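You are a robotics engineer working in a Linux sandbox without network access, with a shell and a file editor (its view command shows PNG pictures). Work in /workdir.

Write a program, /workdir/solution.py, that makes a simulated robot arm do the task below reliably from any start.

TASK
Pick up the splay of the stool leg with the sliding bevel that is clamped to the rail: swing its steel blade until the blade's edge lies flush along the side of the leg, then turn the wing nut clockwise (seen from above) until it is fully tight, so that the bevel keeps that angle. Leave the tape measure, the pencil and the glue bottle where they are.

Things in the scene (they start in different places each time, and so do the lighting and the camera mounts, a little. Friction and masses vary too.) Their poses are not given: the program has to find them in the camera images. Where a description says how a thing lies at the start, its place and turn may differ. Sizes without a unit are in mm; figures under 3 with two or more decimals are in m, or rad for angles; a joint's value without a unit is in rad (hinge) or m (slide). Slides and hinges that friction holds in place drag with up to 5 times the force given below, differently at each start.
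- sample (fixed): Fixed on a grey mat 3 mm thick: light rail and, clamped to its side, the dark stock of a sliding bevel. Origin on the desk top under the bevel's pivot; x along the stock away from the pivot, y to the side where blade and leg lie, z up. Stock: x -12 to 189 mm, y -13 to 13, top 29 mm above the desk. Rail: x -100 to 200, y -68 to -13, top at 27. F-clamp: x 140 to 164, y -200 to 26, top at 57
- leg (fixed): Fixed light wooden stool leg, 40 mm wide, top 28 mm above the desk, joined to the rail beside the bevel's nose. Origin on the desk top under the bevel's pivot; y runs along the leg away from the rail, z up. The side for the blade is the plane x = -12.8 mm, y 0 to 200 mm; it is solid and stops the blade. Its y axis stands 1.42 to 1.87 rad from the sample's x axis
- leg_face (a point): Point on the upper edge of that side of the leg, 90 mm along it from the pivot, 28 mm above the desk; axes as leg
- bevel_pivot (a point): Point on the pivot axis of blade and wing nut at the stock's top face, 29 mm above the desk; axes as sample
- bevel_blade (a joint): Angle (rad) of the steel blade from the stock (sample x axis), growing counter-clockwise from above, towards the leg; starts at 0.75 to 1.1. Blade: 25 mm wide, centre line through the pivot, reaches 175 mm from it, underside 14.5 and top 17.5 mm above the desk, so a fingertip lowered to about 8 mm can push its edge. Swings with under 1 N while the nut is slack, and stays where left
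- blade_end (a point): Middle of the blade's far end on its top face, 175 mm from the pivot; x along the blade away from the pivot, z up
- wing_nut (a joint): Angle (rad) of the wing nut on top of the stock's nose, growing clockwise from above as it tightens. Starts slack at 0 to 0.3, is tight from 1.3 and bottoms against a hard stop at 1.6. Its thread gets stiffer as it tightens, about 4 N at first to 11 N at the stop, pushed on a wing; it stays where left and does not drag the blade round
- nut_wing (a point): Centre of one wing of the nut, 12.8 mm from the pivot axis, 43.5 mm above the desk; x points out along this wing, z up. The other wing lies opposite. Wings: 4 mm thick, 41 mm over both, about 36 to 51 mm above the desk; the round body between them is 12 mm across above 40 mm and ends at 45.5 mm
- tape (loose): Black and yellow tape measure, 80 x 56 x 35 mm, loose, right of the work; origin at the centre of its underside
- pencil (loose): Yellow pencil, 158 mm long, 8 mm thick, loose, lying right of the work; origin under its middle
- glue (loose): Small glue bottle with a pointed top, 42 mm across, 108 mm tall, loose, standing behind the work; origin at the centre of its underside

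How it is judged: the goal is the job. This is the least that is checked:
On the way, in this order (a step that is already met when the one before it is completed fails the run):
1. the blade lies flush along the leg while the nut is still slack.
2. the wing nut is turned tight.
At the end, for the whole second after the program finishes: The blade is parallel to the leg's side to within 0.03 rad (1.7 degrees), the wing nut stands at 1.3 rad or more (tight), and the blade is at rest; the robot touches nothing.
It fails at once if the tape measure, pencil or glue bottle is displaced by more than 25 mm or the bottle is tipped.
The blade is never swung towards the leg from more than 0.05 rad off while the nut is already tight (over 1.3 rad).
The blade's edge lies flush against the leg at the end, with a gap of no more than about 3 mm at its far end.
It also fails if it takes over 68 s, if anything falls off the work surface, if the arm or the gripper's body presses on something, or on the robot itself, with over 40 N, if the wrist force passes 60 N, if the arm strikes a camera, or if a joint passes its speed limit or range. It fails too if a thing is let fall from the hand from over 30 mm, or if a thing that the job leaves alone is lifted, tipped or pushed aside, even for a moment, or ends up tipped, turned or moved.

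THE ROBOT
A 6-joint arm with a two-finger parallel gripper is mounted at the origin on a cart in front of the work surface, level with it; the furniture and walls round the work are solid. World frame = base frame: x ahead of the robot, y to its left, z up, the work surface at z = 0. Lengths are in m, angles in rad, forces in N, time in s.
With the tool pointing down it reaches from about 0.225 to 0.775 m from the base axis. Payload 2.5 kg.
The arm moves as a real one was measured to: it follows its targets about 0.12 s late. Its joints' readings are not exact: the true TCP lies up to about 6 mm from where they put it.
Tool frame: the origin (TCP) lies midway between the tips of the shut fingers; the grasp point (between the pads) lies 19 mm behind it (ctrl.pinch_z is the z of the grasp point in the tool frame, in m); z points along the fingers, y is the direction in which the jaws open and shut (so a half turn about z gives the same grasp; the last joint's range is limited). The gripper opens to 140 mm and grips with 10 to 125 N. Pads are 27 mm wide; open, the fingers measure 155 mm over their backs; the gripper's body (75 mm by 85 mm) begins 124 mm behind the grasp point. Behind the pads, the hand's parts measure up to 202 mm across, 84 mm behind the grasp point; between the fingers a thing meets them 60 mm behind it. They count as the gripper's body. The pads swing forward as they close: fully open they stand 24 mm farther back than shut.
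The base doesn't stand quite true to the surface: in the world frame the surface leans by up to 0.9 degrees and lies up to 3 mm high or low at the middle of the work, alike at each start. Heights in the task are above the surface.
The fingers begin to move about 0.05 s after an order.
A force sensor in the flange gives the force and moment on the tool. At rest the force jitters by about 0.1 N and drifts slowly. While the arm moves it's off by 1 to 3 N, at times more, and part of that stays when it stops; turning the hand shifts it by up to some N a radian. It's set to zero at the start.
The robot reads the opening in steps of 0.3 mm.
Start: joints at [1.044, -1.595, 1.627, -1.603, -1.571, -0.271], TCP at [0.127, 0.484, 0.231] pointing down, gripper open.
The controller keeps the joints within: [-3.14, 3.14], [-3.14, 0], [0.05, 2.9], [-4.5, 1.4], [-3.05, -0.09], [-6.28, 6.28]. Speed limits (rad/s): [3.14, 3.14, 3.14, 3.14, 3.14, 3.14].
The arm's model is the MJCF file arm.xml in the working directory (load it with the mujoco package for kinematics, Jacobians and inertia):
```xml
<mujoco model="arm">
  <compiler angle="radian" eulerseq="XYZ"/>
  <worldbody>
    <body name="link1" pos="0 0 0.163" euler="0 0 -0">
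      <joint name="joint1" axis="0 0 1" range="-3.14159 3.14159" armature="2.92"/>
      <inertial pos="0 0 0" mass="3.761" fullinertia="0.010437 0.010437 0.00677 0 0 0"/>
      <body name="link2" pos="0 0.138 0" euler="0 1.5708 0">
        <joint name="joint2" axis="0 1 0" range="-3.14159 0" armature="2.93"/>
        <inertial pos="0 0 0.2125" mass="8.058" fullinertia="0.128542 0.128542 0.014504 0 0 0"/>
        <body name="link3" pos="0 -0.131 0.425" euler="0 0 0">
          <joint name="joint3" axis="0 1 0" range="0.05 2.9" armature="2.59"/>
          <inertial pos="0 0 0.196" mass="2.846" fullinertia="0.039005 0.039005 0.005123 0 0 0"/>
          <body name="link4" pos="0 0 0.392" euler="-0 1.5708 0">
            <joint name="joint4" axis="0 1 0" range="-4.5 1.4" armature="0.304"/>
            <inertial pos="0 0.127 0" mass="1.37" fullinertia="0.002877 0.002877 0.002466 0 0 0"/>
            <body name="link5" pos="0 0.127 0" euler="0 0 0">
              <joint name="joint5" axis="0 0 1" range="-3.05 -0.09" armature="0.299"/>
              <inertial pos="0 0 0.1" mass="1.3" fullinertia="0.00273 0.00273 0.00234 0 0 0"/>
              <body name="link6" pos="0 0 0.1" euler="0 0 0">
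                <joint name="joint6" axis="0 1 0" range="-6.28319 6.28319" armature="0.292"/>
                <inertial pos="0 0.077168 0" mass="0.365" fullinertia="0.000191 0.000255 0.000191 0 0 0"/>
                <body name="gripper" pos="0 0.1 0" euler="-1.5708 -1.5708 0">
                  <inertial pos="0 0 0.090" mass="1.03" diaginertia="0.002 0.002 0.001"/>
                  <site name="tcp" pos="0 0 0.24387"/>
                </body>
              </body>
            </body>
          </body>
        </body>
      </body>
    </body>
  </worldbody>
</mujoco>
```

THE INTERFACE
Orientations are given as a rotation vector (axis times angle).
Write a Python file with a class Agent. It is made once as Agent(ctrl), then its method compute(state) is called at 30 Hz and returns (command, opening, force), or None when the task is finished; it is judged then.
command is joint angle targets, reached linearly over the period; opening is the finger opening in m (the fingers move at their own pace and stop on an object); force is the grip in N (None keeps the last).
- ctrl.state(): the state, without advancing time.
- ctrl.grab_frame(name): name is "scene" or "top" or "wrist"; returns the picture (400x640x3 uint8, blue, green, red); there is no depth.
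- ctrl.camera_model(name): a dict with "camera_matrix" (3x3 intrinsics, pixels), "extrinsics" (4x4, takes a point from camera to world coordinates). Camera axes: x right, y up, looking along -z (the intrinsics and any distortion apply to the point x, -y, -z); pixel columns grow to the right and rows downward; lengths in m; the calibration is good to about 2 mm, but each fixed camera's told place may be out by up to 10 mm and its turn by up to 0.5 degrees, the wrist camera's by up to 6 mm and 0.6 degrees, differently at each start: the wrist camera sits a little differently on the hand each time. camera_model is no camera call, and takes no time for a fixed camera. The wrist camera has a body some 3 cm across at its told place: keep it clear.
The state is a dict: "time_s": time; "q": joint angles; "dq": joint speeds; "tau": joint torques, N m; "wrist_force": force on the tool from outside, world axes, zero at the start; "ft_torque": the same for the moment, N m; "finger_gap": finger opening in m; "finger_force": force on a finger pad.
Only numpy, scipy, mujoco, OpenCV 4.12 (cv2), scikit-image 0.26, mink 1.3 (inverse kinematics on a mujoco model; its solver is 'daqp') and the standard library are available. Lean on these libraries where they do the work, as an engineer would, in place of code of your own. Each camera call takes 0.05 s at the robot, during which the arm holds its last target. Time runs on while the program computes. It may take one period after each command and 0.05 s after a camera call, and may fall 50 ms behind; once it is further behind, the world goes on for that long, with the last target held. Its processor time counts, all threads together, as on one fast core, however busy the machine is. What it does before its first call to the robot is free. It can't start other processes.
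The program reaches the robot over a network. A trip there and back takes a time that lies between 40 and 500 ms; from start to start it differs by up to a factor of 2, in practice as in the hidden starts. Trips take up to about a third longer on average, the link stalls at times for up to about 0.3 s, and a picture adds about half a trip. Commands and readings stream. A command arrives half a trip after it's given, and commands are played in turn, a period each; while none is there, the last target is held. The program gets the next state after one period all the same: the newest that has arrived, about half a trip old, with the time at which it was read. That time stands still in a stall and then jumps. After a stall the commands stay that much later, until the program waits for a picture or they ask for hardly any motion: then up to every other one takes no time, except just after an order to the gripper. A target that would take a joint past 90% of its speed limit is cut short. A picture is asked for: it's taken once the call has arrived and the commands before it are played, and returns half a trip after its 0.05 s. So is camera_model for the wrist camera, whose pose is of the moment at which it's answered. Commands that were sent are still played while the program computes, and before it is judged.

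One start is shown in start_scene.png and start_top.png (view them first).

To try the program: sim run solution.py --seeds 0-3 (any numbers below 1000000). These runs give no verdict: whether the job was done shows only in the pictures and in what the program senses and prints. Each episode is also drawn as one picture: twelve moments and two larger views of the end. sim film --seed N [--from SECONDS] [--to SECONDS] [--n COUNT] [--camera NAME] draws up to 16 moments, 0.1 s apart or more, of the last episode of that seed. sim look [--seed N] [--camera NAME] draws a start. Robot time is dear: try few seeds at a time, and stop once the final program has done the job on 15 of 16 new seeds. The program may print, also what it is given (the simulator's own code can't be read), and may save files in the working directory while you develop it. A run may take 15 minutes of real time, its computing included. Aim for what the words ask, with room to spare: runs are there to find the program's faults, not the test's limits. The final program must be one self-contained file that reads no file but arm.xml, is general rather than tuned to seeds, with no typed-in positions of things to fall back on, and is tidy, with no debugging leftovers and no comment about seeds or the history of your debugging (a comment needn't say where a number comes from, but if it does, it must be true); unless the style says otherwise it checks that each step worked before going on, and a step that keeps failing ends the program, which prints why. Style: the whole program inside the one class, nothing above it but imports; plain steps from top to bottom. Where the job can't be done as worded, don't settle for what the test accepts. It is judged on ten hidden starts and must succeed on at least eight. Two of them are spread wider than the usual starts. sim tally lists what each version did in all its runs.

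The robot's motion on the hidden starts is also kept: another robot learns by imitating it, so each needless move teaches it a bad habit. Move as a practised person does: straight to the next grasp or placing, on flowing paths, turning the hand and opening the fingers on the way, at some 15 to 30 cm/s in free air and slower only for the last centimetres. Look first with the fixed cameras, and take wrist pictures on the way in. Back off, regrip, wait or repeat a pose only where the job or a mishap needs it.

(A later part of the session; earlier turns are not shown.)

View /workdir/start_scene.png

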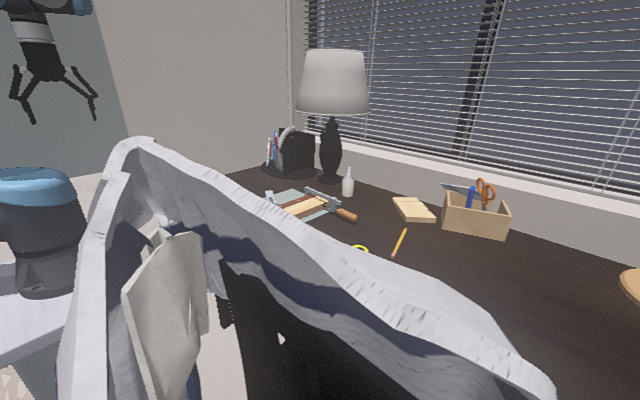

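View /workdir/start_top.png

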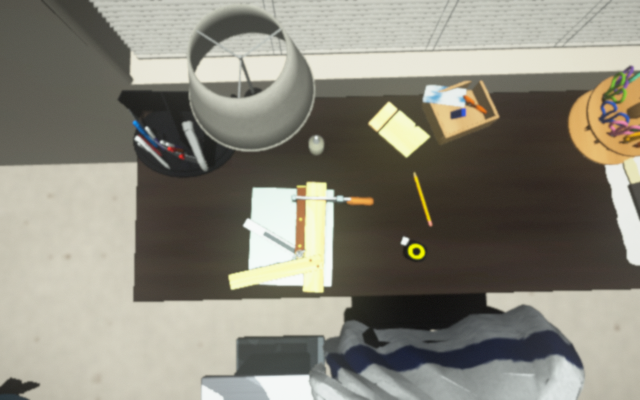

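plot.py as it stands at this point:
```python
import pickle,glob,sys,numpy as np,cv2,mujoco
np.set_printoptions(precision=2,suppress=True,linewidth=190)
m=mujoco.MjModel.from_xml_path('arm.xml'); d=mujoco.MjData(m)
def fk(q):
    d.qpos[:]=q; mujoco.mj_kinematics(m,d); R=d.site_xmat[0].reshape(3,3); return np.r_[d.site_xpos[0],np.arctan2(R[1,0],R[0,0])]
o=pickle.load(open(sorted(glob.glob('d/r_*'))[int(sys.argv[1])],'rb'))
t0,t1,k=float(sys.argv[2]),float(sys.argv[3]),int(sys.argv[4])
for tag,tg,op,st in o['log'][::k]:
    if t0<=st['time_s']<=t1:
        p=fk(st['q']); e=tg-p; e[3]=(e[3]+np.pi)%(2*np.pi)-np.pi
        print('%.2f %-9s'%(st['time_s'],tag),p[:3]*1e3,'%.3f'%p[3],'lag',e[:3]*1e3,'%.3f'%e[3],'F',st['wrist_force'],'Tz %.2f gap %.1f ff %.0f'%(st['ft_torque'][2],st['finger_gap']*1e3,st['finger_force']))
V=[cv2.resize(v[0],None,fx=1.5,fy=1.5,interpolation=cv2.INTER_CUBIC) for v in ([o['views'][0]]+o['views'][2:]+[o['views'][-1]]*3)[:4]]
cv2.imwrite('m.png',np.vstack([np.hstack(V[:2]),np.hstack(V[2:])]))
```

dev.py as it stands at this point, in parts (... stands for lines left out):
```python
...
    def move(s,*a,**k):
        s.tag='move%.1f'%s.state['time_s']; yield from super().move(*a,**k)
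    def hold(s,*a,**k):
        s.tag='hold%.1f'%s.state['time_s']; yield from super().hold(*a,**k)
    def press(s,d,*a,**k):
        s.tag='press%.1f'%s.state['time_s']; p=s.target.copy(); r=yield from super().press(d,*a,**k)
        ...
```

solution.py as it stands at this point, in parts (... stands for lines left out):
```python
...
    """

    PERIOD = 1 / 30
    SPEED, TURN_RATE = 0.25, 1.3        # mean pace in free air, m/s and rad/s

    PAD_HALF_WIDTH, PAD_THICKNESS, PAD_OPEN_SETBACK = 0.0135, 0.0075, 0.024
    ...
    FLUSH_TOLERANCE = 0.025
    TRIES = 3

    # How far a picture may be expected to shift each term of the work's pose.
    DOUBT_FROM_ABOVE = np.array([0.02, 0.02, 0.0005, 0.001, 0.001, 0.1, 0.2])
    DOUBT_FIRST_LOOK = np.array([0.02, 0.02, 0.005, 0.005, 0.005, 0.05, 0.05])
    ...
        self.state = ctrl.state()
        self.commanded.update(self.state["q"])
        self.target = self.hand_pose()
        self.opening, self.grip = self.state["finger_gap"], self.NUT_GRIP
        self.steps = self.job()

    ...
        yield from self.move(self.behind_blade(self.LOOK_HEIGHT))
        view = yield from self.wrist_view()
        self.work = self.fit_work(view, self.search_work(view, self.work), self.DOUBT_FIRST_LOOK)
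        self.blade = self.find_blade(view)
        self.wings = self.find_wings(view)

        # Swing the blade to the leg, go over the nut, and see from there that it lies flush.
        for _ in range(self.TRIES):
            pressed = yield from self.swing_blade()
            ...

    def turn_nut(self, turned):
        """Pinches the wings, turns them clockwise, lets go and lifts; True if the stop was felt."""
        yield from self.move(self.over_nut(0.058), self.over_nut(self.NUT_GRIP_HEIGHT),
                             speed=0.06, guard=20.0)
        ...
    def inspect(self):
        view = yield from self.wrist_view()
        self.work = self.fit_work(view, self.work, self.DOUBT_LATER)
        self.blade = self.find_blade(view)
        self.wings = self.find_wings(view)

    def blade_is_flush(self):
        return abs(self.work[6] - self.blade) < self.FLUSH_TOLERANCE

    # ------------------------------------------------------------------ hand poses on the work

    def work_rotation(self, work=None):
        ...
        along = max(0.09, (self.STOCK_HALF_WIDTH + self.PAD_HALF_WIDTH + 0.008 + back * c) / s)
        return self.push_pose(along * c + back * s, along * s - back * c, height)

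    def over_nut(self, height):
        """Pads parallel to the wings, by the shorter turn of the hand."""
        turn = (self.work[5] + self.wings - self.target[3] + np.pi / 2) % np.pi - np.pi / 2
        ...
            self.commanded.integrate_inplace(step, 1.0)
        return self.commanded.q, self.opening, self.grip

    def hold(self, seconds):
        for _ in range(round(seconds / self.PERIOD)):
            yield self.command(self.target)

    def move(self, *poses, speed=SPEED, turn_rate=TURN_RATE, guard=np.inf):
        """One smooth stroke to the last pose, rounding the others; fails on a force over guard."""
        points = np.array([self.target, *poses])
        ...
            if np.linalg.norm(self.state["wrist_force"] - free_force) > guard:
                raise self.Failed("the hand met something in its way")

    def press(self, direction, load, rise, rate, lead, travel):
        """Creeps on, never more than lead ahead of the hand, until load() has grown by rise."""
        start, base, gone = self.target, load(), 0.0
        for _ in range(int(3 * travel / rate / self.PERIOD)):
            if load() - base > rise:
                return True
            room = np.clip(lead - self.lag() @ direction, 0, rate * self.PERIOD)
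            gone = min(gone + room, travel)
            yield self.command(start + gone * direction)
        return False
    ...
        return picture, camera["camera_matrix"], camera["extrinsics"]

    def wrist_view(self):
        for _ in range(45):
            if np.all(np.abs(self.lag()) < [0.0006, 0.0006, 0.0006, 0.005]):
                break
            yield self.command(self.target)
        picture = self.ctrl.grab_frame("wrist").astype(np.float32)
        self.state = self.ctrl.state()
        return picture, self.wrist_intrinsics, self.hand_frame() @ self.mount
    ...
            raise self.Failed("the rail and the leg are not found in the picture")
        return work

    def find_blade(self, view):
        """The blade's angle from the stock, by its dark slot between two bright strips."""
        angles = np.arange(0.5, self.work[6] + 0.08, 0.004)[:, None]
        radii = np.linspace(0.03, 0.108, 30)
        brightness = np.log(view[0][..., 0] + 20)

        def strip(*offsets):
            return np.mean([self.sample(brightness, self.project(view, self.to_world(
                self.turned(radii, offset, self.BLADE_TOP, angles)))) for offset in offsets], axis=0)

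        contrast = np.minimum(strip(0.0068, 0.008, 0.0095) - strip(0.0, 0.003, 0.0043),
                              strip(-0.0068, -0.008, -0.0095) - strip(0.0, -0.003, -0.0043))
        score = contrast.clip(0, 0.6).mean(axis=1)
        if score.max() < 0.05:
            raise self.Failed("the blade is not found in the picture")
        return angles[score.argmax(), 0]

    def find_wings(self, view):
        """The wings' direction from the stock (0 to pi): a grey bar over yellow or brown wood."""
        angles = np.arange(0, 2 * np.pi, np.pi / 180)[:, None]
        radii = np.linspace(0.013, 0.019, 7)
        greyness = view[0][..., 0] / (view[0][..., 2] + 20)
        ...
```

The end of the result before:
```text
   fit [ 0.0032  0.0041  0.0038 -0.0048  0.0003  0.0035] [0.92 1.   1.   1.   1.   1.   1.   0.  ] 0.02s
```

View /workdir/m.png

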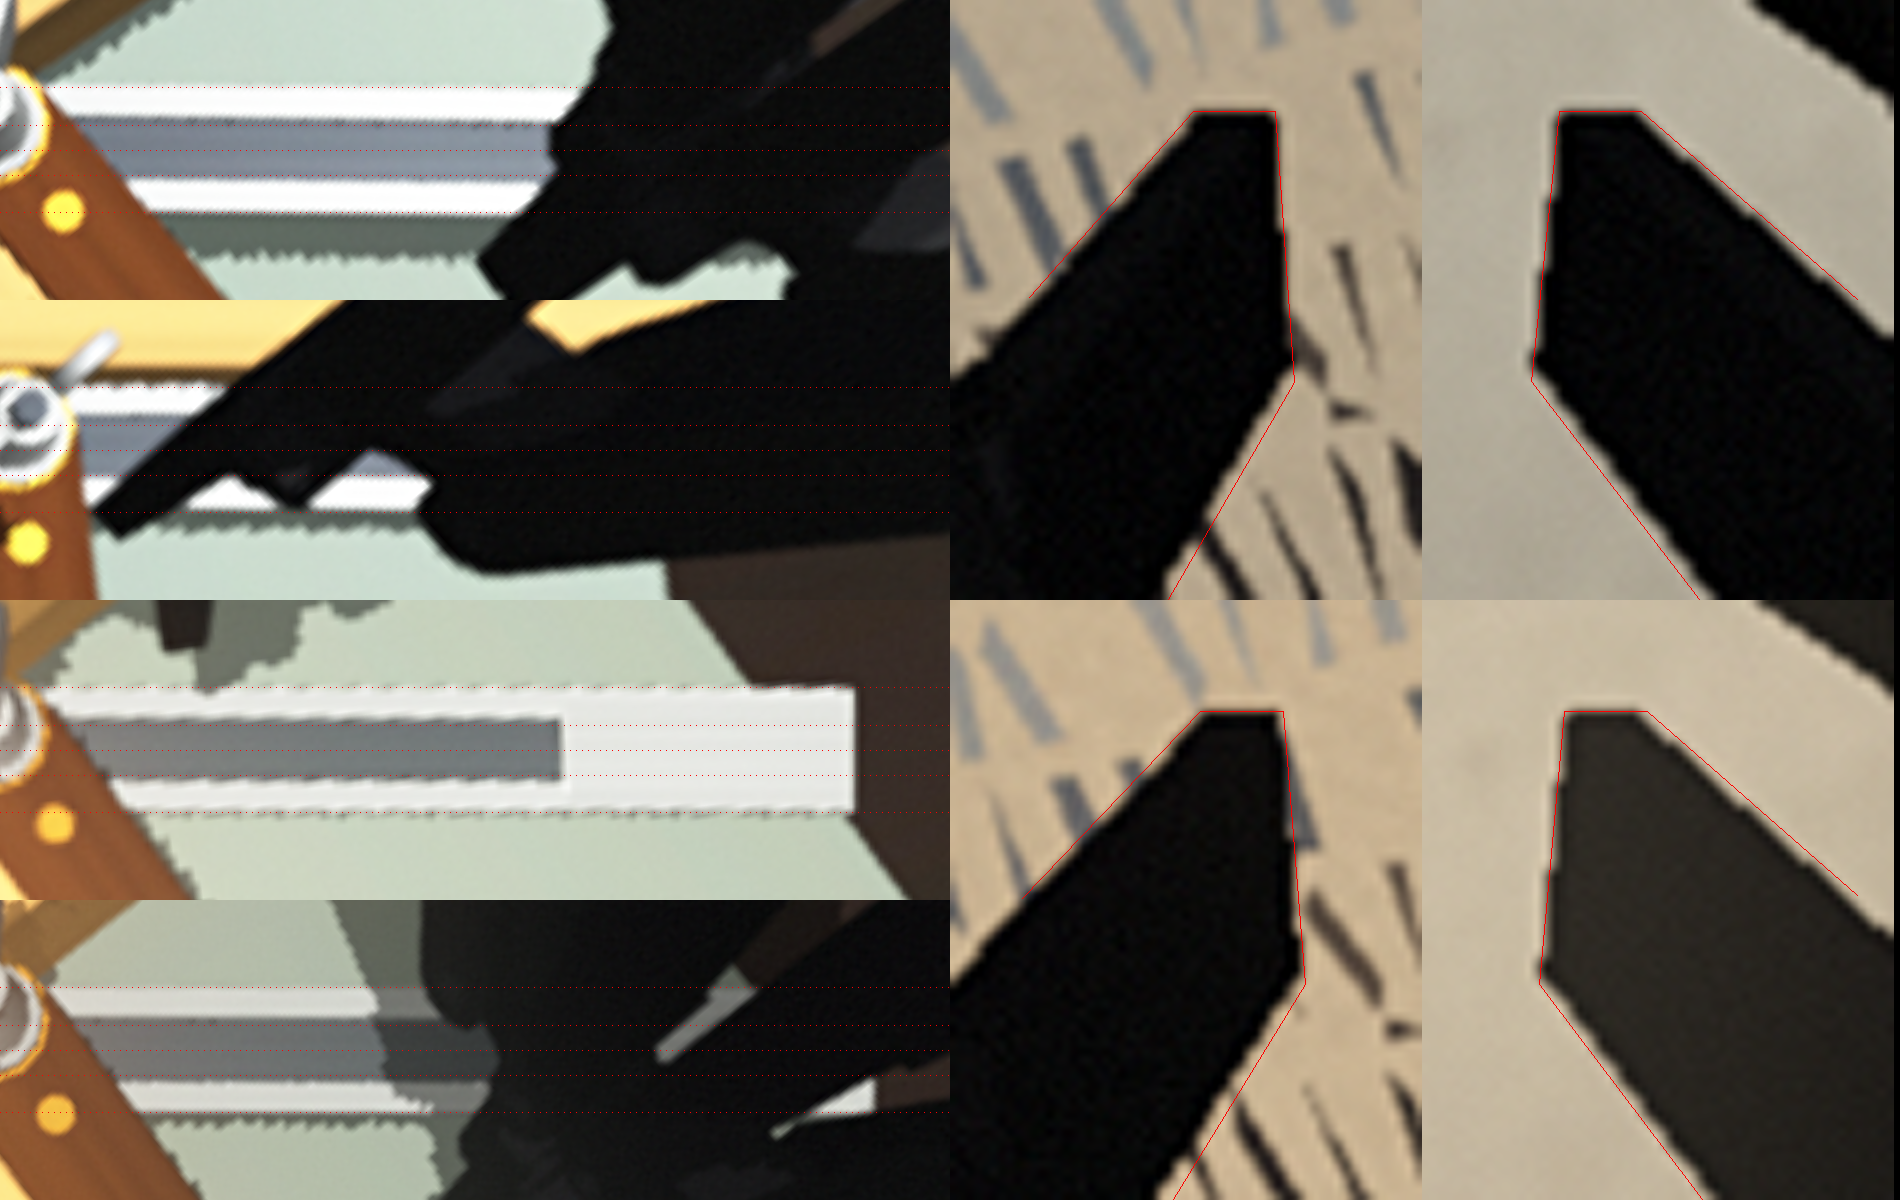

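```bash
cd /workdir; python - <<'E'
import re
s=open('solution.py').read()
a=s.index("        # Swing the blade to the leg, go over"); b=s.index("    # ------------------------------------------------------------------ hand poses on the work")
s=s[:a]+'''        # Swing the blade until the leg stops it, and see that it lies flush.
        for attempt in range(self.TRIES):
            if attempt:
                yield from self.move(*self.lift_from_blade(), self.behind_blade(self.LOOK_HEIGHT))
            stopped = yield from self.swing_blade()
            view = yield from self.wrist_view()
            self.work = self.fit_work(view, self.work, self.DOUBT_LATER)
            self.blade = self.find_blade(view)
            if stopped and abs(self.work[6] - self.blade) < self.FLUSH_TOLERANCE:
                break
        else:
            raise self.Failed("the blade does not come to lie flush along the leg")

        # Turn the nut until its stop is felt, lift off, and see how far it has turned.
        self.wings, turned = self.find_wings(view), 0.0
        for attempt in range(self.TRIES):
            yield from self.pinch_nut([] if attempt else self.lift_from_blade())
            stopped = yield from self.turn_nut(max(self.FREE_TURN - turned, 0))
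            yield from self.let_go()
            view = yield from self.wrist_view()
            self.work = self.fit_work(view, self.work, self.DOUBT_LATER)
            before, self.wings = self.wings, self.find_wings(view)
            turned += (before - self.wings + 0.5) % np.pi - 0.5
            if stopped and turned > self.FREE_TURN - 0.1:
                break
        else:
            raise self.Failed(f"the nut is not at its stop after turning {turned:.2f} rad")

        print(f"Done: blade {self.work[6] - self.blade:+.3f} rad from the leg, "
              f"nut turned {turned:.2f} rad to its stop")

    def swing_blade(self):
        """Lowers the shut fingers behind the blade and sweeps it round; True if the leg stops it."""
        start = self.behind_blade(self.PUSH_HEIGHT)
        x, y, _ = self.to_work(start[:3])
        radius, first = np.hypot(x, y), np.arctan2(y, x)
        short_of_flush = self.BLADE_HALF_WIDTH + self.PAD_THICKNESS + 0.0015
        angles = np.linspace(first, self.work[6] - np.arcsin(short_of_flush / radius), 7)
        arc = [self.push_pose(radius * np.cos(a), radius * np.sin(a), self.PUSH_HEIGHT)
               for a in angles[1:]]
        yield from self.move(self.behind_blade(0.03), start, *arc, speed=0.12)

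        push = self.work_rotation().apply([-np.sin(self.work[6]), np.cos(self.work[6]), 0])
        return (yield from self.press(np.r_[push, 0], lambda: -self.state["wrist_force"] @ push,
                                      rise=5.0, rate=0.007, lead=0.002, travel=0.006))

    def pinch_nut(self, way_out):
        """Arcs over to the nut, opening on the way, and shuts the pads on it."""
        for command in self.move(*way_out, self.over_nut(self.CLEAR_HEIGHT),
                                 self.over_nut(0.056), self.over_nut(self.PINCH_HEIGHT)):
            yield command
            if self.to_work(self.target[:3])[2] > 0.045:
                self.opening = self.NUT_OPENING
        yield from self.wait_until(lambda: abs(self.lag()[2]) < 0.006)
        self.opening = 0.0
        yield from self.wait_until(lambda: self.state["finger_force"] > self.GRIP / 2)
        if not 0.002 < self.state["finger_gap"] < 0.022:
            raise self.Failed("the fingers did not shut on the wing nut")

    def turn_nut(self, free_turn):
        """Turns clockwise, briskly for free_turn and then by feel; True if the stop is felt."""
        clockwise = np.array([0, 0, 0, -1.0])
        yield from self.move(self.target + clockwise * free_turn)
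        return (yield from self.press(clockwise, lambda: self.state["ft_torque"][2],
                                      rise=1.0, rate=0.3, lead=0.1, travel=1.0))

    def let_go(self):
        self.opening = self.NUT_OPENING
        yield from self.wait_until(lambda: self.state["finger_gap"] > 0.022)
        yield from self.move(self.target + [0, 0, 0.05, 0])

'''+s[b:]
s=s.replace('''    def over_nut(self, height):''','''    def lift_from_blade(self):
        """Poses that lead off the blade's edge and up."""
        x, y, _ = self.to_work(self.target[:3])
        x, y = x + 0.005 * np.sin(self.work[6]), y - 0.005 * np.cos(self.work[6])
        return [self.push_pose(x, y, 0.012), self.push_pose(x, y, self.CLEAR_HEIGHT)]

    def over_nut(self, height):''')
a=s.index("    def hold(self"); b=s.index("    def press(self")
s=s[:a]+'''    def wait_until(self, done, seconds=2.0):
        for _ in range(round(seconds / self.PERIOD)):
            if done():
                return
            yield self.command(self.target)

    def move(self, *poses, speed=SPEED):
        """One smooth stroke to the last pose, rounding the others and slowing for bends."""
        points = np.array([self.target, *poses])
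        degree = min(len(poses), 2)
        knots = np.r_[[0] * degree, np.linspace(0, 1, len(points) - degree + 1), [1] * degree]
        path = BSpline(knots, points, degree)(np.linspace(0, 1, 300))

        strides = np.diff(path, axis=0) * [1, 1, 1, self.TURN_RADIUS]
        lengths = np.linalg.norm(strides, axis=1) + 1e-9
        bend = np.linalg.norm(np.diff(strides / lengths[:, None], axis=0), axis=1) / lengths[1:]
        limit = np.r_[0, self.ACCELERATION / np.maximum(bend, self.ACCELERATION / speed**2), 0]
        distance = np.r_[0, np.cumsum(lengths)]
        pace = np.sqrt((limit + 2 * self.ACCELERATION * abs(distance - distance[:, None])).min(axis=1))
        clock = np.r_[0, np.cumsum(2 * lengths / (pace[1:] + pace[:-1]))]
        moments = np.arange(0, clock[-1] + self.PERIOD, self.PERIOD)[1:]

        free_force = self.state["wrist_force"]
        for moment in moments:
            yield self.command(np.array([np.interp(moment, clock, axis) for axis in path.T]))
            if np.linalg.norm(self.state["wrist_force"] - free_force) > self.FORCE_GUARD:
                raise self.Failed("the hand met something in its way")

'''+s[b:]
s=s.replace('''            if load() - base > rise:
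                return True
''','''            if load() - base > rise:
                self.target = self.target - self.lag() @ direction * direction
                return True
''')
s=s.replace('''        for _ in range(45):
            if np.all(np.abs(self.lag()) < [0.0006, 0.0006, 0.0006, 0.005]):
                break
            yield self.command(self.target)
''','''        yield self.command(self.target)
        yield from self.wait_until(lambda: np.all(abs(self.lag()) < [0.001, 0.001, 0.001, 0.01]))
''')
s=s.replace('''        self.blade = self.find_blade(view)
        self.wings = self.find_wings(view)

        # Swing''','''        self.blade = self.find_blade(view)

        # Swing''')
a=s.index("    SPEED, TURN"); b=s.index("    # How far a picture")
s=s[:a]+'''    SPEED, ACCELERATION = 0.30, 0.5
    TURN_RADIUS = 0.12          # m of path that one rad of the hand's turn counts for
    FORCE_GUARD = 45.0
    TRIES = 3

    PAD_HALF_WIDTH, PAD_THICKNESS, PAD_OPEN_SETBACK = 0.013, 0.007, 0.024
    RAIL_TOP, LEG_TOP, STOCK_TOP, BLADE_TOP = 0.027, 0.028, 0.029, 0.0175
    LEG_SIDE, LEG_WIDTH = 0.0128, 0.040
    STOCK_HALF_WIDTH, BLADE_HALF_WIDTH, GROOVE_HALF_WIDTH = 0.013, 0.0125, 0.006

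    # Fingertip heights above the desk.
    LOOK_HEIGHT, PUSH_HEIGHT, CLEAR_HEIGHT, PINCH_HEIGHT = 0.065, 0.009, 0.080, 0.041
    NUT_OPENING, GRIP = 0.034, 60.0
    FREE_TURN = 1.3             # the least turn that lies between a slack nut and its stop
    FLUSH_TOLERANCE = 0.025

'''+s[b:]
s=s.replace("self.NUT_GRIP","self.GRIP")
a=s.index("    def find_blade"); b=s.index("    def find_wings")
s=s[:a]+'''    def find_blade(self, view):
        """The blade's angle from the stock, by the two sides of the dark groove along it."""
        angles = np.arange(0.5, self.work[6] + 0.08, 0.003)[:, None]
        radii = np.linspace(0.025, 0.105, 40)
        brightness = np.log(view[0][..., 0] + 30)

        def line(offset):
            points = self.to_world(self.turned(radii, offset, self.BLADE_TOP, angles))
            return self.sample(brightness, self.project(view, points))

        score = 0
        for side in (-1, 1):
            steps = [line(side * (self.GROOVE_HALF_WIDTH + d)) - line(side * (self.GROOVE_HALF_WIDTH - d))
                     for d in (0.0006, 0.0015, 0.003)]
            score = score + np.clip(steps, 0, 0.3).mean(axis=(0, 2))
        if score.max() < 0.06:
            raise self.Failed("the blade is not found in the picture")
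        return angles[score.argmax(), 0]

'''+s[b:]
open('solution.py','w').write(s)
s=open('dev.py').read()
s=s.replace("def hold(","def wait_until(").replace("super().hold(","super().wait_until(").replace("'hold%","'wait%")
open('dev.py','w').write(s)
E
python off.py;  sim run dev.py --seeds 3; python plot.py -1 4.3 30 2
```

View /workdir/m.png

```text
[ 0.465  -0.015   0.      0.      0.      0.2584  1.48  ] 0.4396052360534668
seed 3: ran (14.88 s, 0.27 s of it while the program computed)
  peaks (forces smoothed over 0.04 s; joint_speed as a share of its limit): {'wrist_N': 33.96, 'joint_speed': 0.67}
  printed:
    0.0 fit [ 0.488  -0.1461  0.0006 -0.     -0.0004  0.0394  1.5112] [1.  1.  1.  0.  1.  1.  1.  0.7 1.  1. ]
       blade 1.0250.0 fit [-0.      0.0003  0.0058 -0.0029  0.0009 -0.0006] [1. 1. 1. 1. 1. 1. 1. 1.]
    4.3 fit [ 0.4882 -0.1407 -0.0002 -0.0062  0.0001  0.0398  1.4978] [1.  1.  1.  1.  1.  1.  0.9 1.  0.5]
       blade 1.0196.4 press True gone 0.0020 lag -0.0000
    6.7 fit [ 0.4887 -0.1404 -0.0003 -0.0055 -0.0006  0.0404  1.4977] [0.  0.9 1.  0.9 1.  1.  1.  0.3]
       blade 1.511  wings 2.339
    12.2 press True gone 0.5639 lag 0.0000
    13.6 fit [ 0.487  -0.1408 -0.0005 -0.0052 -0.0008  0.0407  1.497 ] [1.  1.  0.  1.  1.  0.  0.4 1. ]
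      wings 0.716
    Done: blade -0.014 rad from the leg, nut turned 1.62 rad to its stop
    d/r_1799220929591.pkl
seed 3 drawn, picture: /workdir/pics/film_4_3.png
1 run
4.38 move4.3   [559.36 -82.79  65.59] -1.591 lag [ 0.04  0.19 -1.35] -0.001 F [-1.44 -1.75 -0.08] Tz -0.01 gap 0.0 ff 0
4.43 move4.3   [559.38 -82.79  65.6 ] -1.591 lag [ 0.08  0.63 -4.42] -0.002 F [-1.6  -1.75 -0.18] Tz -0.02 gap 0.0 ff 0
4.51 move4.3   [559.42 -82.77  65.48] -1.591 lag [ 0.11  1.37 -9.78] -0.003 F [-1.58 -1.6   0.23] Tz -0.02 gap 0.0 ff 0
4.58 move4.3   [559.49 -82.64  64.63] -1.591 lag [  0.16   2.25 -16.44] -0.006 F [-1.57 -1.41  0.3 ] Tz -0.01 gap 0.0 ff 0
4.65 move4.3   [559.55 -82.29  61.89] -1.592 lag [  0.2    2.89 -21.63] -0.007 F [-1.51 -1.37  0.49] Tz -0.01 gap 0.0 ff 0
4.69 move4.3   [559.67 -81.96  59.32] -1.593 lag [  0.18   3.44 -27.01] -0.008 F [-0.99 -1.77  0.88] Tz -0.00 gap 0.0 ff 0
4.78 move4.3   [559.79 -80.83  50.83] -1.596 lag [  0.13   2.99 -26.48] -0.007 F [-1.19 -2.42  0.25] Tz -0.01 gap 0.0 ff 0
4.85 move4.3   [559.85 -79.86  43.37] -1.599 lag [  0.07   2.25 -26.53] -0.006 F [-1.49 -1.12 -1.17] Tz 0.00 gap 0.0 ff 0
4.91 move4.3   [559.9  -79.06  36.54] -1.600 lag [ -0.64   2.09 -25.02] -0.004 F [-1.58 -0.88 -0.79] Tz 0.00 gap 0.0 ff 0
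4.97 move4.3   [559.94 -78.3   28.67] -1.602 lag [ -2.03   2.71 -19.79] -0.002 F [-1.81 -1.29 -0.77] Tz -0.02 gap 0.0 ff 0
5.05 move4.3   [559.85 -77.77  20.69] -1.603 lag [ -4.01   4.29 -12.3 ] -0.001 F [-0.72 -2.06 -1.09] Tz -0.00 gap 0.0 ff 0
5.11 move4.3   [559.5  -77.35  15.73] -1.604 lag [-7.29  7.34 -7.36] -0.000 F [-0.86 -2.74 -0.61] Tz -0.00 gap 0.0 ff 0
5.17 move4.3   [558.57 -76.42  11.55] -1.604 lag [-11.88  11.04  -3.21] -0.000 F [-1.   -2.34 -1.27] Tz -0.01 gap 0.0 ff 0
5.24 move4.3   [557.01 -74.84   9.38] -1.604 lag [-16.84  14.1   -1.07] 0.000 F [-0.59 -2.3  -0.33] Tz -0.01 gap 0.0 ff 0
5.31 move4.3   [554.48 -72.34   8.64] -1.604 lag [-21.19  15.68  -0.35] 0.000 F [ 0.47 -3.15  0.  ] Tz -0.00 gap -0.0 ff 0
5.38 move4.3   [550.45 -68.79   8.47] -1.604 lag [-24.35  15.61  -0.2 ] 0.000 F [ 0.22 -3.75 -0.44] Tz -0.00 gap -0.0 ff 0
5.44 move4.3   [544.92 -64.45   8.39] -1.604 lag [-25.32  13.75  -0.14] 0.000 F [-0.02 -3.02  0.16] Tz 0.00 gap -0.0 ff 0
5.51 move4.3   [538.57 -60.15   8.37] -1.604 lag [-23.46  10.95  -0.13] 0.000 F [-0.38 -2.84 -1.34] Tz -0.00 gap -0.0 ff 0
5.58 move4.3   [531.74 -56.27   8.37] -1.604 lag [-19.02   7.84  -0.13] 0.000 F [ 0.03 -2.7  -0.33] Tz -0.01 gap -0.0 ff 0
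5.64 move4.3   [524.99 -53.1    8.36] -1.604 lag [-12.68   4.8   -0.12] -0.000 F [-0.49 -2.85 -0.36] Tz -0.01 gap -0.0 ff 0
5.71 press5.7  [519.36 -50.84   8.36] -1.604 lag [-7.06  2.54 -0.12] -0.000 F [-0.93 -1.7   0.5 ] Tz -0.00 gap -0.0 ff 0
5.78 press5.7  [515.49 -49.45   8.36] -1.604 lag [-3.19  1.15 -0.13] -0.000 F [-0.35 -2.66 -0.54] Tz -0.01 gap -0.0 ff 0
5.84 press5.7  [513.51 -48.79   8.37] -1.604 lag [-1.45  0.49 -0.13] 0.000 F [-0.91 -2.8  -0.53] Tz -0.01 gap -0.0 ff 0
5.90 press5.7  [512.87 -48.57   8.39] -1.604 lag [-1.27  0.29 -0.15] 0.000 F [-0.87 -2.25 -0.4 ] Tz -0.01 gap -0.0 ff 0
5.97 press5.7  [512.57 -48.46   8.37] -1.604 lag [-1.43  0.2  -0.13] 0.000 F [-0.09 -2.47 -0.42] Tz -0.01 gap -0.0 ff 0
6.03 press5.7  [512.43 -48.43   8.36] -1.604 lag [-1.76  0.19 -0.12] 0.000 F [-0.26 -2.26 -0.1 ] Tz -0.02 gap -0.0 ff 0
6.10 press5.7  [512.11 -48.4    8.35] -1.604 lag [-1.91  0.17 -0.11] 0.000 F [-0.14 -2.22 -0.1 ] Tz -0.01 gap -0.0 ff 0
6.17 press5.7  [511.65 -48.35   8.34] -1.604 lag [-1.91  0.13 -0.11] 0.000 F [-0.16 -1.91  0.26] Tz -0.01 gap -0.0 ff 0
6.25 press5.7  [511.14 -48.29   8.34] -1.604 lag [-1.87  0.09 -0.1 ] 0.000 F [-0.35 -1.73  0.47] Tz -0.02 gap -0.0 ff 0
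6.31 press5.7  [510.74 -48.24   8.34] -1.604 lag [-1.93  0.05 -0.1 ] -0.000 F [-0.02 -1.21  0.52] Tz -0.01 gap -0.0 ff 0
6.38 press5.7  [510.42 -48.21   8.38] -1.604 lag [-2.    0.04 -0.14] -0.000 F [ 2.85 -1.29 -2.39] Tz -0.03 gap -0.0 ff 2
6.44 move6.7   [510.23 -48.19   8.42] -1.604 lag [ 0.32 -0.05 -0.03] -0.000 F [ 6.53 -1.64 -5.26] Tz -0.03 gap -0.0 ff 4
6.69 move6.7   [510.48 -48.15   8.37] -1.604 lag [ 1.4  -0.12  1.79] 0.000 F [ 1.62 -0.59 -0.61] Tz -0.03 gap -0.0 ff 1
6.78 move6.7   [510.55 -48.16   8.36] -1.604 lag [ 2.72 -0.14  6.01] 0.000 F [ 0.6  -0.92  0.16] Tz -0.02 gap -0.0 ff 1
6.84 move6.7   [510.66 -48.15   8.53] -1.604 lag [ 3.65 -0.14 12.42] 0.000 F [-1.47 -1.54 -0.76] Tz -0.01 gap -0.0 ff 0
6.90 move6.7   [511.27 -48.2    9.61] -1.604 lag [ 3.71 -0.07 20.19] 0.000 F [-1.25 -1.64 -1.35] Tz -0.01 gap -0.0 ff 0
6.97 move6.7   [512.52 -48.24  12.98] -1.604 lag [ 2.75  0.01 27.29] 0.000 F [-1.14 -1.55 -1.26] Tz -0.01 gap -0.0 ff 0
7.04 move6.7   [513.52 -48.23  18.12] -1.604 lag [ 1.73 -0.1  30.92] 0.002 F [-1.08 -2.64 -1.61] Tz -0.01 gap -0.0 ff 0
7.11 move6.7   [514.34 -48.23  25.64] -1.604 lag [ 0.52 -1.38 30.66] 0.014 F [-0.58 -1.51 -1.48] Tz -0.01 gap -0.0 ff 0
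7.17 move6.7   [514.91 -48.24  33.69] -1.604 lag [-0.82 -3.99 28.86] 0.038 F [-1.5  -2.07 -0.88] Tz -0.01 gap -0.0 ff 0
7.24 move6.7   [515.3  -48.45  43.48] -1.602 lag [-2.42 -7.93 24.53] 0.075 F [-0.49 -1.66 -0.89] Tz -0.01 gap 9.8 ff 0
7.31 move6.7   [515.14 -49.14  51.23] -1.595 lag [ -4.02 -13.27  21.43] 0.122 F [-1.46 -1.86 -1.12] Tz -0.01 gap 26.5 ff 0
7.32 move6.7   [515.1  -49.3   52.14] -1.593 lag [ -6.27 -21.01  24.05] 0.193 F [-1.53 -1.41 -0.36] Tz -0.03 gap 28.6 ff 0
7.45 move6.7   [513.54 -54.63  64.79] -1.543 lag [ -7.5  -25.28  13.63] 0.231 F [-1.46 -1.51  0.32] Tz -0.01 gap 33.9 ff 0
7.51 move6.7   [512.78 -57.55  68.43] -1.517 lag [ -9.97 -33.52  10.97] 0.308 F [-0.21 -1.12 -0.88] Tz -0.02 gap 33.9 ff 0
7.58 move6.7   [511.32 -61.98  71.79] -1.475 lag [-11.85 -40.6    7.59] 0.370 F [-0.74 -0.94 -0.82] Tz -0.02 gap 33.9 ff 0
7.65 move6.7   [509.06 -69.89  75.39] -1.402 lag [-12.5  -42.73   3.52] 0.389 F [-1.1  -1.43  0.16] Tz -0.01 gap 33.9 ff 0
7.72 move6.7   [506.47 -79.06  77.69] -1.318 lag [-12.38 -42.13   0.34] 0.384 F [-0.98 -2.06 -0.14] Tz -0.01 gap 33.9 ff 0
7.77 move6.7   [504.21 -86.95  78.68] -1.246 lag [-12.17 -41.3   -2.  ] 0.377 F [-0.92 -2.16  0.02] Tz -0.01 gap 33.9 ff 0
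7.83 move6.7   [501.05 -97.89  79.15] -1.147 lag [-10.61 -35.88  -4.3 ] 0.328 F [-0.38 -3.09 -0.06] Tz -0.01 gap 33.9 ff 0
7.89 move6.7   [ 498.41 -106.94   79.01] -1.065 lag [ -9.08 -30.7   -6.53] 0.281 F [-1.34 -2.78  1.29] Tz -0.01 gap 33.9 ff 0
7.97 move6.7   [ 495.39 -117.24   78.26] -0.972 lag [ -6.63 -22.4   -8.56] 0.206 F [-1.03 -2.08  0.1 ] Tz 0.00 gap 33.9 ff 0
8.04 move6.7   [ 492.9  -125.73   76.92] -0.895 lag [ -4.24 -14.28 -10.35] 0.132 F [-0.85 -2.09 -0.16] Tz -0.01 gap 33.9 ff 0
8.10 move6.7   [ 491.36 -131.02   75.47] -0.846 lag [ -2.7   -9.02 -13.96] 0.084 F [-0.34 -2.22 -0.1 ] Tz -0.01 gap 33.9 ff 0
8.18 move6.7   [ 489.91 -135.96   73.01] -0.801 lag [ -1.25  -4.12 -18.75] 0.039 F [-0.34 -2.85 -0.46] Tz 0.00 gap 33.9 ff 0
8.24 move6.7   [ 489.14 -138.47   70.37] -0.779 lag [ -0.47  -1.64 -22.76] 0.016 F [-0.77 -2.08 -0.21] Tz -0.01 gap 33.9 ff 0
8.30 move6.7   [ 488.89 -139.49   67.59] -0.769 lag [ -0.22  -0.65 -24.41] 0.007 F [-0.92 -1.86  1.09] Tz -0.01 gap 33.9 ff 0
8.38 move6.7   [ 488.86 -139.99   62.35] -0.765 lag [ -0.19  -0.16 -21.33] 0.002 F [-0.38 -2.24  0.6 ] Tz -0.01 gap 33.9 ff 0
8.44 wait8.4   [ 488.82 -140.11   56.08] -0.763 lag [ -0.14  -0.04 -15.39] 0.001 F [-0.31 -1.7   0.09] Tz -0.01 gap 33.9 ff 0
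8.51 wait8.4   [ 488.67 -140.09   49.81] -0.763 lag [ 0.   -0.06 -9.12] 0.000 F [-0.05 -2.07 -0.65] Tz -0.01 gap 33.9 ff 0
8.57 wait8.6   [ 488.56 -140.07   45.06] -0.763 lag [ 0.11 -0.09 -4.37] 0.000 F [ 0.26 -1.77 -0.89] Tz -0.01 gap 33.9 ff 0
8.64 wait8.6   [ 488.57 -140.09   42.33] -0.762 lag [ 0.1  -0.06 -1.64] 0.000 F [-0.7  -1.59 -0.73] Tz -0.01 gap 33.9 ff 0
8.71 wait8.6   [ 488.56 -140.09   41.15] -0.762 lag [ 0.12 -0.06 -0.46] 0.000 F [-0.34 -1.71 -0.52] Tz -0.01 gap 33.9 ff 0
8.78 wait8.6   [ 488.62 -140.12   40.79] -0.762 lag [ 0.06 -0.03 -0.1 ] 0.000 F [-0.63 -1.44 -0.08] Tz -0.01 gap 24.1 ff 0
8.83 wait8.6   [ 488.49 -140.31   40.72] -0.762 lag [ 0.19  0.16 -0.02] 0.000 F [-12.43 -11.43   3.35] Tz 0.02 gap 11.9 ff 8
8.91 move8.9   [ 487.86 -141.09   40.88] -0.763 lag [ 0.81  0.94 -0.19] -0.009 F [-11.07  -6.47   8.18] Tz -0.01 gap 5.8 ff 60
8.97 move8.9   [ 487.85 -141.1    40.88] -0.763 lag [ 0.82  0.94 -0.19] -0.036 F [-11.03  -6.37   8.58] Tz -0.01 gap 5.8 ff 60
9.04 move8.9   [ 487.85 -141.1    40.88] -0.763 lag [ 0.82  0.95 -0.19] -0.082 F [-10.88  -6.21   8.39] Tz -0.01 gap 5.8 ff 60
9.11 move8.9   [ 487.85 -141.1    40.88] -0.768 lag [ 0.83  0.95 -0.18] -0.142 F [-10.68  -6.12   8.16] Tz 0.02 gap 5.8 ff 60
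9.18 move8.9   [ 487.84 -141.11   40.88] -0.785 lag [ 0.83  0.96 -0.18] -0.209 F [-10.82  -6.67   8.76] Tz 0.07 gap 5.8 ff 60
9.23 move8.9   [ 487.83 -141.13   40.87] -0.813 lag [ 0.85  0.97 -0.18] -0.283 F [-10.97  -6.68   8.29] Tz 0.09 gap 5.8 ff 60
9.30 move8.9   [ 487.81 -141.16   40.88] -0.861 lag [ 0.86  1.   -0.19] -0.355 F [-11.64  -7.16   9.19] Tz 0.10 gap 5.8 ff 60
9.37 move8.9   [ 487.77 -141.2    40.88] -0.928 lag [ 0.9   1.04 -0.18] -0.427 F [-12.31  -7.31   8.73] Tz 0.10 gap 5.8 ff 60
9.43 move8.9   [ 487.72 -141.24   40.87] -1.013 lag [ 0.95  1.09 -0.18] -0.493 F [-13.33  -7.42   9.34] Tz 0.11 gap 5.8 ff 60
9.52 move8.9   [ 487.64 -141.31   40.87] -1.145 lag [ 1.03  1.16 -0.18] -0.495 F [-13.49  -8.48  10.05] Tz 0.11 gap 5.8 ff 61
9.57 move8.9   [ 487.58 -141.34   40.86] -1.238 lag [ 1.09  1.19 -0.17] -0.517 F [-13.89  -9.13  11.  ] Tz 0.13 gap 5.8 ff 61
9.63 move8.9   [ 487.48 -141.4    40.86] -1.376 lag [ 1.19  1.25 -0.17] -0.477 F [-16.16  -8.05  11.28] Tz 0.13 gap 5.8 ff 61
9.70 move8.9   [ 487.37 -141.44   40.85] -1.515 lag [ 1.3   1.28 -0.16] -0.417 F [-17.21  -8.94  12.04] Tz 0.13 gap 5.8 ff 61
9.78 move8.9   [ 487.24 -141.46   40.84] -1.673 lag [ 1.43  1.3  -0.15] -0.319 F [-18.88  -7.98  13.13] Tz 0.13 gap 5.8 ff 61
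9.83 move8.9   [ 487.17 -141.47   40.84] -1.756 lag [ 1.5   1.32 -0.15] -0.278 F [-19.69  -8.44  13.75] Tz 0.13 gap 5.8 ff 62
9.91 move8.9   [ 487.07 -141.46   40.83] -1.862 lag [ 1.6   1.31 -0.14] -0.195 F [-20.32  -7.93  15.2 ] Tz 0.14 gap 5.8 ff 62
9.97 move8.9   [ 487.   -141.45   40.82] -1.936 lag [ 1.67  1.3  -0.13] -0.126 F [-21.27  -7.74  14.45] Tz 0.13 gap 5.8 ff 62
10.03 press10.0 [ 486.96 -141.44   40.82] -1.987 lag [ 1.71  1.29 -0.13] -0.086 F [-22.03  -6.65  14.91] Tz 0.13 gap 5.8 ff 62
10.12 press10.0 [ 486.92 -141.43   40.83] -2.034 lag [ 1.75  1.28 -0.13] -0.058 F [-22.49  -7.14  15.76] Tz 0.13 gap 5.8 ff 62
10.16 press10.0 [ 486.9  -141.43   40.82] -2.047 lag [ 1.77  1.27 -0.13] -0.066 F [-22.14  -7.37  16.  ] Tz 0.14 gap 5.8 ff 62
10.24 press10.0 [ 486.89 -141.42   40.82] -2.063 lag [ 1.78  1.27 -0.13] -0.069 F [-22.05  -7.81  16.01] Tz 0.14 gap 5.8 ff 62
10.31 press10.0 [ 486.87 -141.42   40.82] -2.080 lag [ 1.8   1.26 -0.13] -0.073 F [-23.16  -7.54  16.24] Tz 0.13 gap 5.8 ff 62
10.38 press10.0 [ 486.86 -141.41   40.82] -2.098 lag [ 1.81  1.26 -0.13] -0.074 F [-23.09  -6.8   16.21] Tz 0.15 gap 5.8 ff 62
10.44 press10.0 [ 486.84 -141.41   40.81] -2.118 lag [ 1.83  1.25 -0.12] -0.075 F [-24.02  -7.01  16.28] Tz 0.14 gap 5.8 ff 62
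10.51 press10.0 [ 486.83 -141.4    40.82] -2.138 lag [ 1.85  1.25 -0.12] -0.075 F [-23.66  -6.66  17.26] Tz 0.14 gap 5.8 ff 62
10.57 press10.0 [ 486.82 -141.4    40.82] -2.155 lag [ 1.86  1.24 -0.13] -0.077 F [-23.59  -6.36  16.9 ] Tz 0.14 gap 5.8 ff 62
10.64 press10.0 [ 486.79 -141.39   40.81] -2.177 lag [ 1.88  1.24 -0.12] -0.075 F [-24.06  -6.77  16.86] Tz 0.14 gap 5.8 ff 62
10.71 press10.0 [ 486.78 -141.38   40.82] -2.197 lag [ 1.89  1.23 -0.12] -0.075 F [-23.6   -6.63  17.33] Tz 0.15 gap 5.8 ff 62
10.78 press10.0 [ 486.76 -141.37   40.81] -2.220 lag [ 1.91  1.22 -0.12] -0.073 F [-24.48  -6.2   17.5 ] Tz 0.13 gap 5.8 ff 62
10.84 press10.0 [ 486.75 -141.36   40.81] -2.237 lag [ 1.92  1.21 -0.12] -0.075 F [-24.43  -5.97  17.61] Tz 0.14 gap 5.8 ff 62
10.90 press10.0 [ 486.73 -141.35   40.8 ] -2.255 lag [ 1.94  1.2  -0.11] -0.078 F [-24.75  -6.42  17.88] Tz 0.15 gap 5.8 ff 63
10.98 press10.0 [ 486.71 -141.34   40.8 ] -2.280 lag [ 1.96  1.19 -0.11] -0.073 F [-24.58  -6.13  18.13] Tz 0.15 gap 5.8 ff 63
11.04 press10.0 [ 486.7  -141.33   40.8 ] -2.297 lag [ 1.98  1.18 -0.11] -0.075 F [-25.15  -6.07  18.59] Tz 0.15 gap 5.8 ff 63
11.08 press10.0 [ 486.69 -141.33   40.8 ] -2.310 lag [ 1.98  1.17 -0.11] -0.083 F [-24.79  -5.44  18.04] Tz 0.15 gap 5.8 ff 63
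11.17 press10.0 [ 486.67 -141.31   40.8 ] -2.335 lag [ 2.    1.16 -0.11] -0.078 F [-25.42  -5.56  18.62] Tz 0.15 gap 5.8 ff 63
11.24 press10.0 [ 486.65 -141.3    40.8 ] -2.356 lag [ 2.02  1.15 -0.11] -0.076 F [-25.94  -5.42  18.98] Tz 0.14 gap 5.8 ff 63
11.31 press10.0 [ 486.64 -141.29   40.79] -2.371 lag [ 2.03  1.14 -0.1 ] -0.081 F [-25.6   -5.37  18.64] Tz 0.16 gap 5.8 ff 63
11.38 press10.0 [ 486.63 -141.28   40.8 ] -2.389 lag [ 2.04  1.12 -0.11] -0.084 F [-25.74  -4.9   19.48] Tz 0.21 gap 5.8 ff 63
11.45 press10.0 [ 486.61 -141.26   40.79] -2.410 lag [ 2.06  1.11 -0.1 ] -0.082 F [-26.53  -4.73  19.41] Tz 0.28 gap 5.8 ff 63
11.51 press10.0 [ 486.61 -141.24   40.79] -2.427 lag [ 2.06  1.09 -0.1 ] -0.085 F [-26.27  -4.87  19.42] Tz 0.34 gap 5.8 ff 63
11.58 press10.0 [ 486.6  -141.22   40.8 ] -2.450 lag [ 2.07  1.07 -0.1 ] -0.083 F [-26.72  -4.65  20.14] Tz 0.40 gap 5.8 ff 63
11.63 press10.0 [ 486.6  -141.21   40.79] -2.465 lag [ 2.08  1.06 -0.1 ] -0.088 F [-26.68  -5.    20.37] Tz 0.42 gap 5.8 ff 63
11.71 press10.0 [ 486.6  -141.18   40.8 ] -2.487 lag [ 2.07  1.03 -0.11] -0.085 F [-26.81  -4.22  20.46] Tz 0.47 gap 5.8 ff 63
11.77 press10.0 [ 486.59 -141.16   40.79] -2.504 lag [ 2.08  1.01 -0.1 ] -0.088 F [-26.74  -4.81  20.35] Tz 0.52 gap 5.8 ff 63
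11.84 press10.0 [ 486.59 -141.13   40.8 ] -2.527 lag [ 2.08  0.98 -0.1 ] -0.086 F [-26.41  -3.63  20.05] Tz 0.56 gap 5.8 ff 63
11.91 press10.0 [ 486.61 -141.1    40.8 ] -2.547 lag [ 2.07  0.95 -0.11] -0.086 F [-26.01  -3.97  20.31] Tz 0.59 gap 5.8 ff 63
11.97 press10.0 [ 486.61 -141.08   40.8 ] -2.567 lag [ 2.06  0.92 -0.11] -0.086 F [-26.29  -3.52  20.34] Tz 0.62 gap 5.8 ff 63
12.04 press10.0 [ 486.61 -141.07   40.8 ] -2.587 lag [ 2.06  0.91 -0.11] -0.086 F [-26.97  -3.7   20.81] Tz 0.76 gap 5.8 ff 65
12.11 press10.0 [ 486.62 -141.06   40.82] -2.607 lag [ 2.06  0.91 -0.13] -0.086 F [-26.61  -3.56  21.54] Tz 0.96 gap 5.8 ff 68
12.18 wait12.2  [ 486.62 -141.04   40.82] -2.626 lag [ 2.05  0.88 -0.13] 0.000 F [-26.67  -3.59  21.83] Tz 1.20 gap 6.1 ff 71
12.24 wait12.2  [ 486.62 -141.03   40.83] -2.646 lag [ 2.05  0.88 -0.14] 0.020 F [-27.11  -3.81  21.77] Tz 1.46 gap 6.1 ff 76
12.31 wait12.2  [ 486.62 -141.02   40.84] -2.666 lag [ 2.05  0.87 -0.15] 0.039 F [-27.17  -3.69  21.81] Tz 1.75 gap 6.1 ff 81
12.36 wait12.2  [ 486.61 -141.02   40.84] -2.679 lag [ 2.06  0.87 -0.15] 0.052 F [-27.14  -3.8   21.83] Tz 1.93 gap 6.1 ff 85
12.44 wait12.2  [ 488.14 -140.28   40.72] -2.651 lag [ 0.53  0.13 -0.02] 0.025 F [-0.86 -0.65 -0.41] Tz 0.00 gap 22.0 ff 0
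12.50 move12.5  [ 488.65 -140.21   40.78] -2.637 lag [0.02 0.05 1.03] 0.011 F [-1.71 -0.86 -0.41] Tz 0.02 gap 33.4 ff 0
12.57 move12.5  [ 488.67 -140.17   40.72] -2.630 lag [0.   0.02 4.42] 0.004 F [-1.75 -0.67 -0.44] Tz 0.01 gap 33.9 ff 0
12.64 move12.5  [ 488.67 -140.16   40.7 ] -2.628 lag [ 0.    0.01 10.  ] 0.001 F [-1.47 -0.92 -0.69] Tz 0.00 gap 33.9 ff 0
12.70 move12.5  [ 488.62 -140.13   40.78] -2.627 lag [ 0.05 -0.03 17.69] 0.000 F [-2.04 -0.75 -0.95] Tz 0.00 gap 33.9 ff 0
12.77 move12.5  [ 488.57 -140.1    41.7 ] -2.627 lag [ 0.1  -0.05 26.62] 0.000 F [-1.85 -0.95 -0.9 ] Tz 0.00 gap 33.9 ff 0
12.84 move12.5  [ 488.51 -140.07   44.78] -2.626 lag [ 0.16 -0.09 32.4 ] 0.000 F [-1.99 -0.68 -1.09] Tz 0.00 gap 33.9 ff 0
12.91 move12.5  [ 488.51 -140.06   49.73] -2.626 lag [ 0.17 -0.09 34.09] 0.000 F [-0.88 -0.68 -1.65] Tz -0.00 gap 33.9 ff 0
12.97 move12.5  [ 488.52 -140.07   55.84] -2.626 lag [ 0.15 -0.08 32.39] 0.000 F [-0.78 -0.87 -1.47] Tz -0.00 gap 33.9 ff 0
13.04 move12.5  [ 488.66 -140.15   65.64] -2.626 lag [ 0.02 -0.   24.78] 0.000 F [-1.49 -1.13 -0.29] Tz 0.01 gap 33.9 ff 0
13.11 view      [ 488.81 -140.23   74.24] -2.626 lag [-0.13  0.08 16.45] -0.000 F [-2.03 -1.33 -0.23] Tz -0.01 gap 33.9 ff 0
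13.18 wait13.1  [ 488.88 -140.27   81.3 ] -2.626 lag [-0.21  0.11  9.4 ] -0.000 F [-1.31 -0.81 -0.23] Tz 0.00 gap 33.9 ff 0
13.25 wait13.1  [ 488.88 -140.27   86.77] -2.626 lag [-0.21  0.12  3.93] -0.000 F [-2.11 -1.26 -0.16] Tz 0.00 gap 33.9 ff 0
13.31 wait13.1  [ 488.87 -140.26   89.13] -2.626 lag [-0.2   0.11  1.56] -0.000 F [-2.09 -0.75  0.07] Tz -0.01 gap 33.9 ff 0
Traceback (most recent call last):
  File "/workdir/off.py", line 17, in <module>
    v=a.fixed_view('top'); t=time.time(); w=a.search_work(v); print(w,time.time()-t); a.work=a.fit_work(v,w); print(a.find_blade(v))
                                                                                             ~~~~~~~~~~^^^^^
TypeError: Agent.fit_work() missing 1 required positional argument: 'doubt'
```

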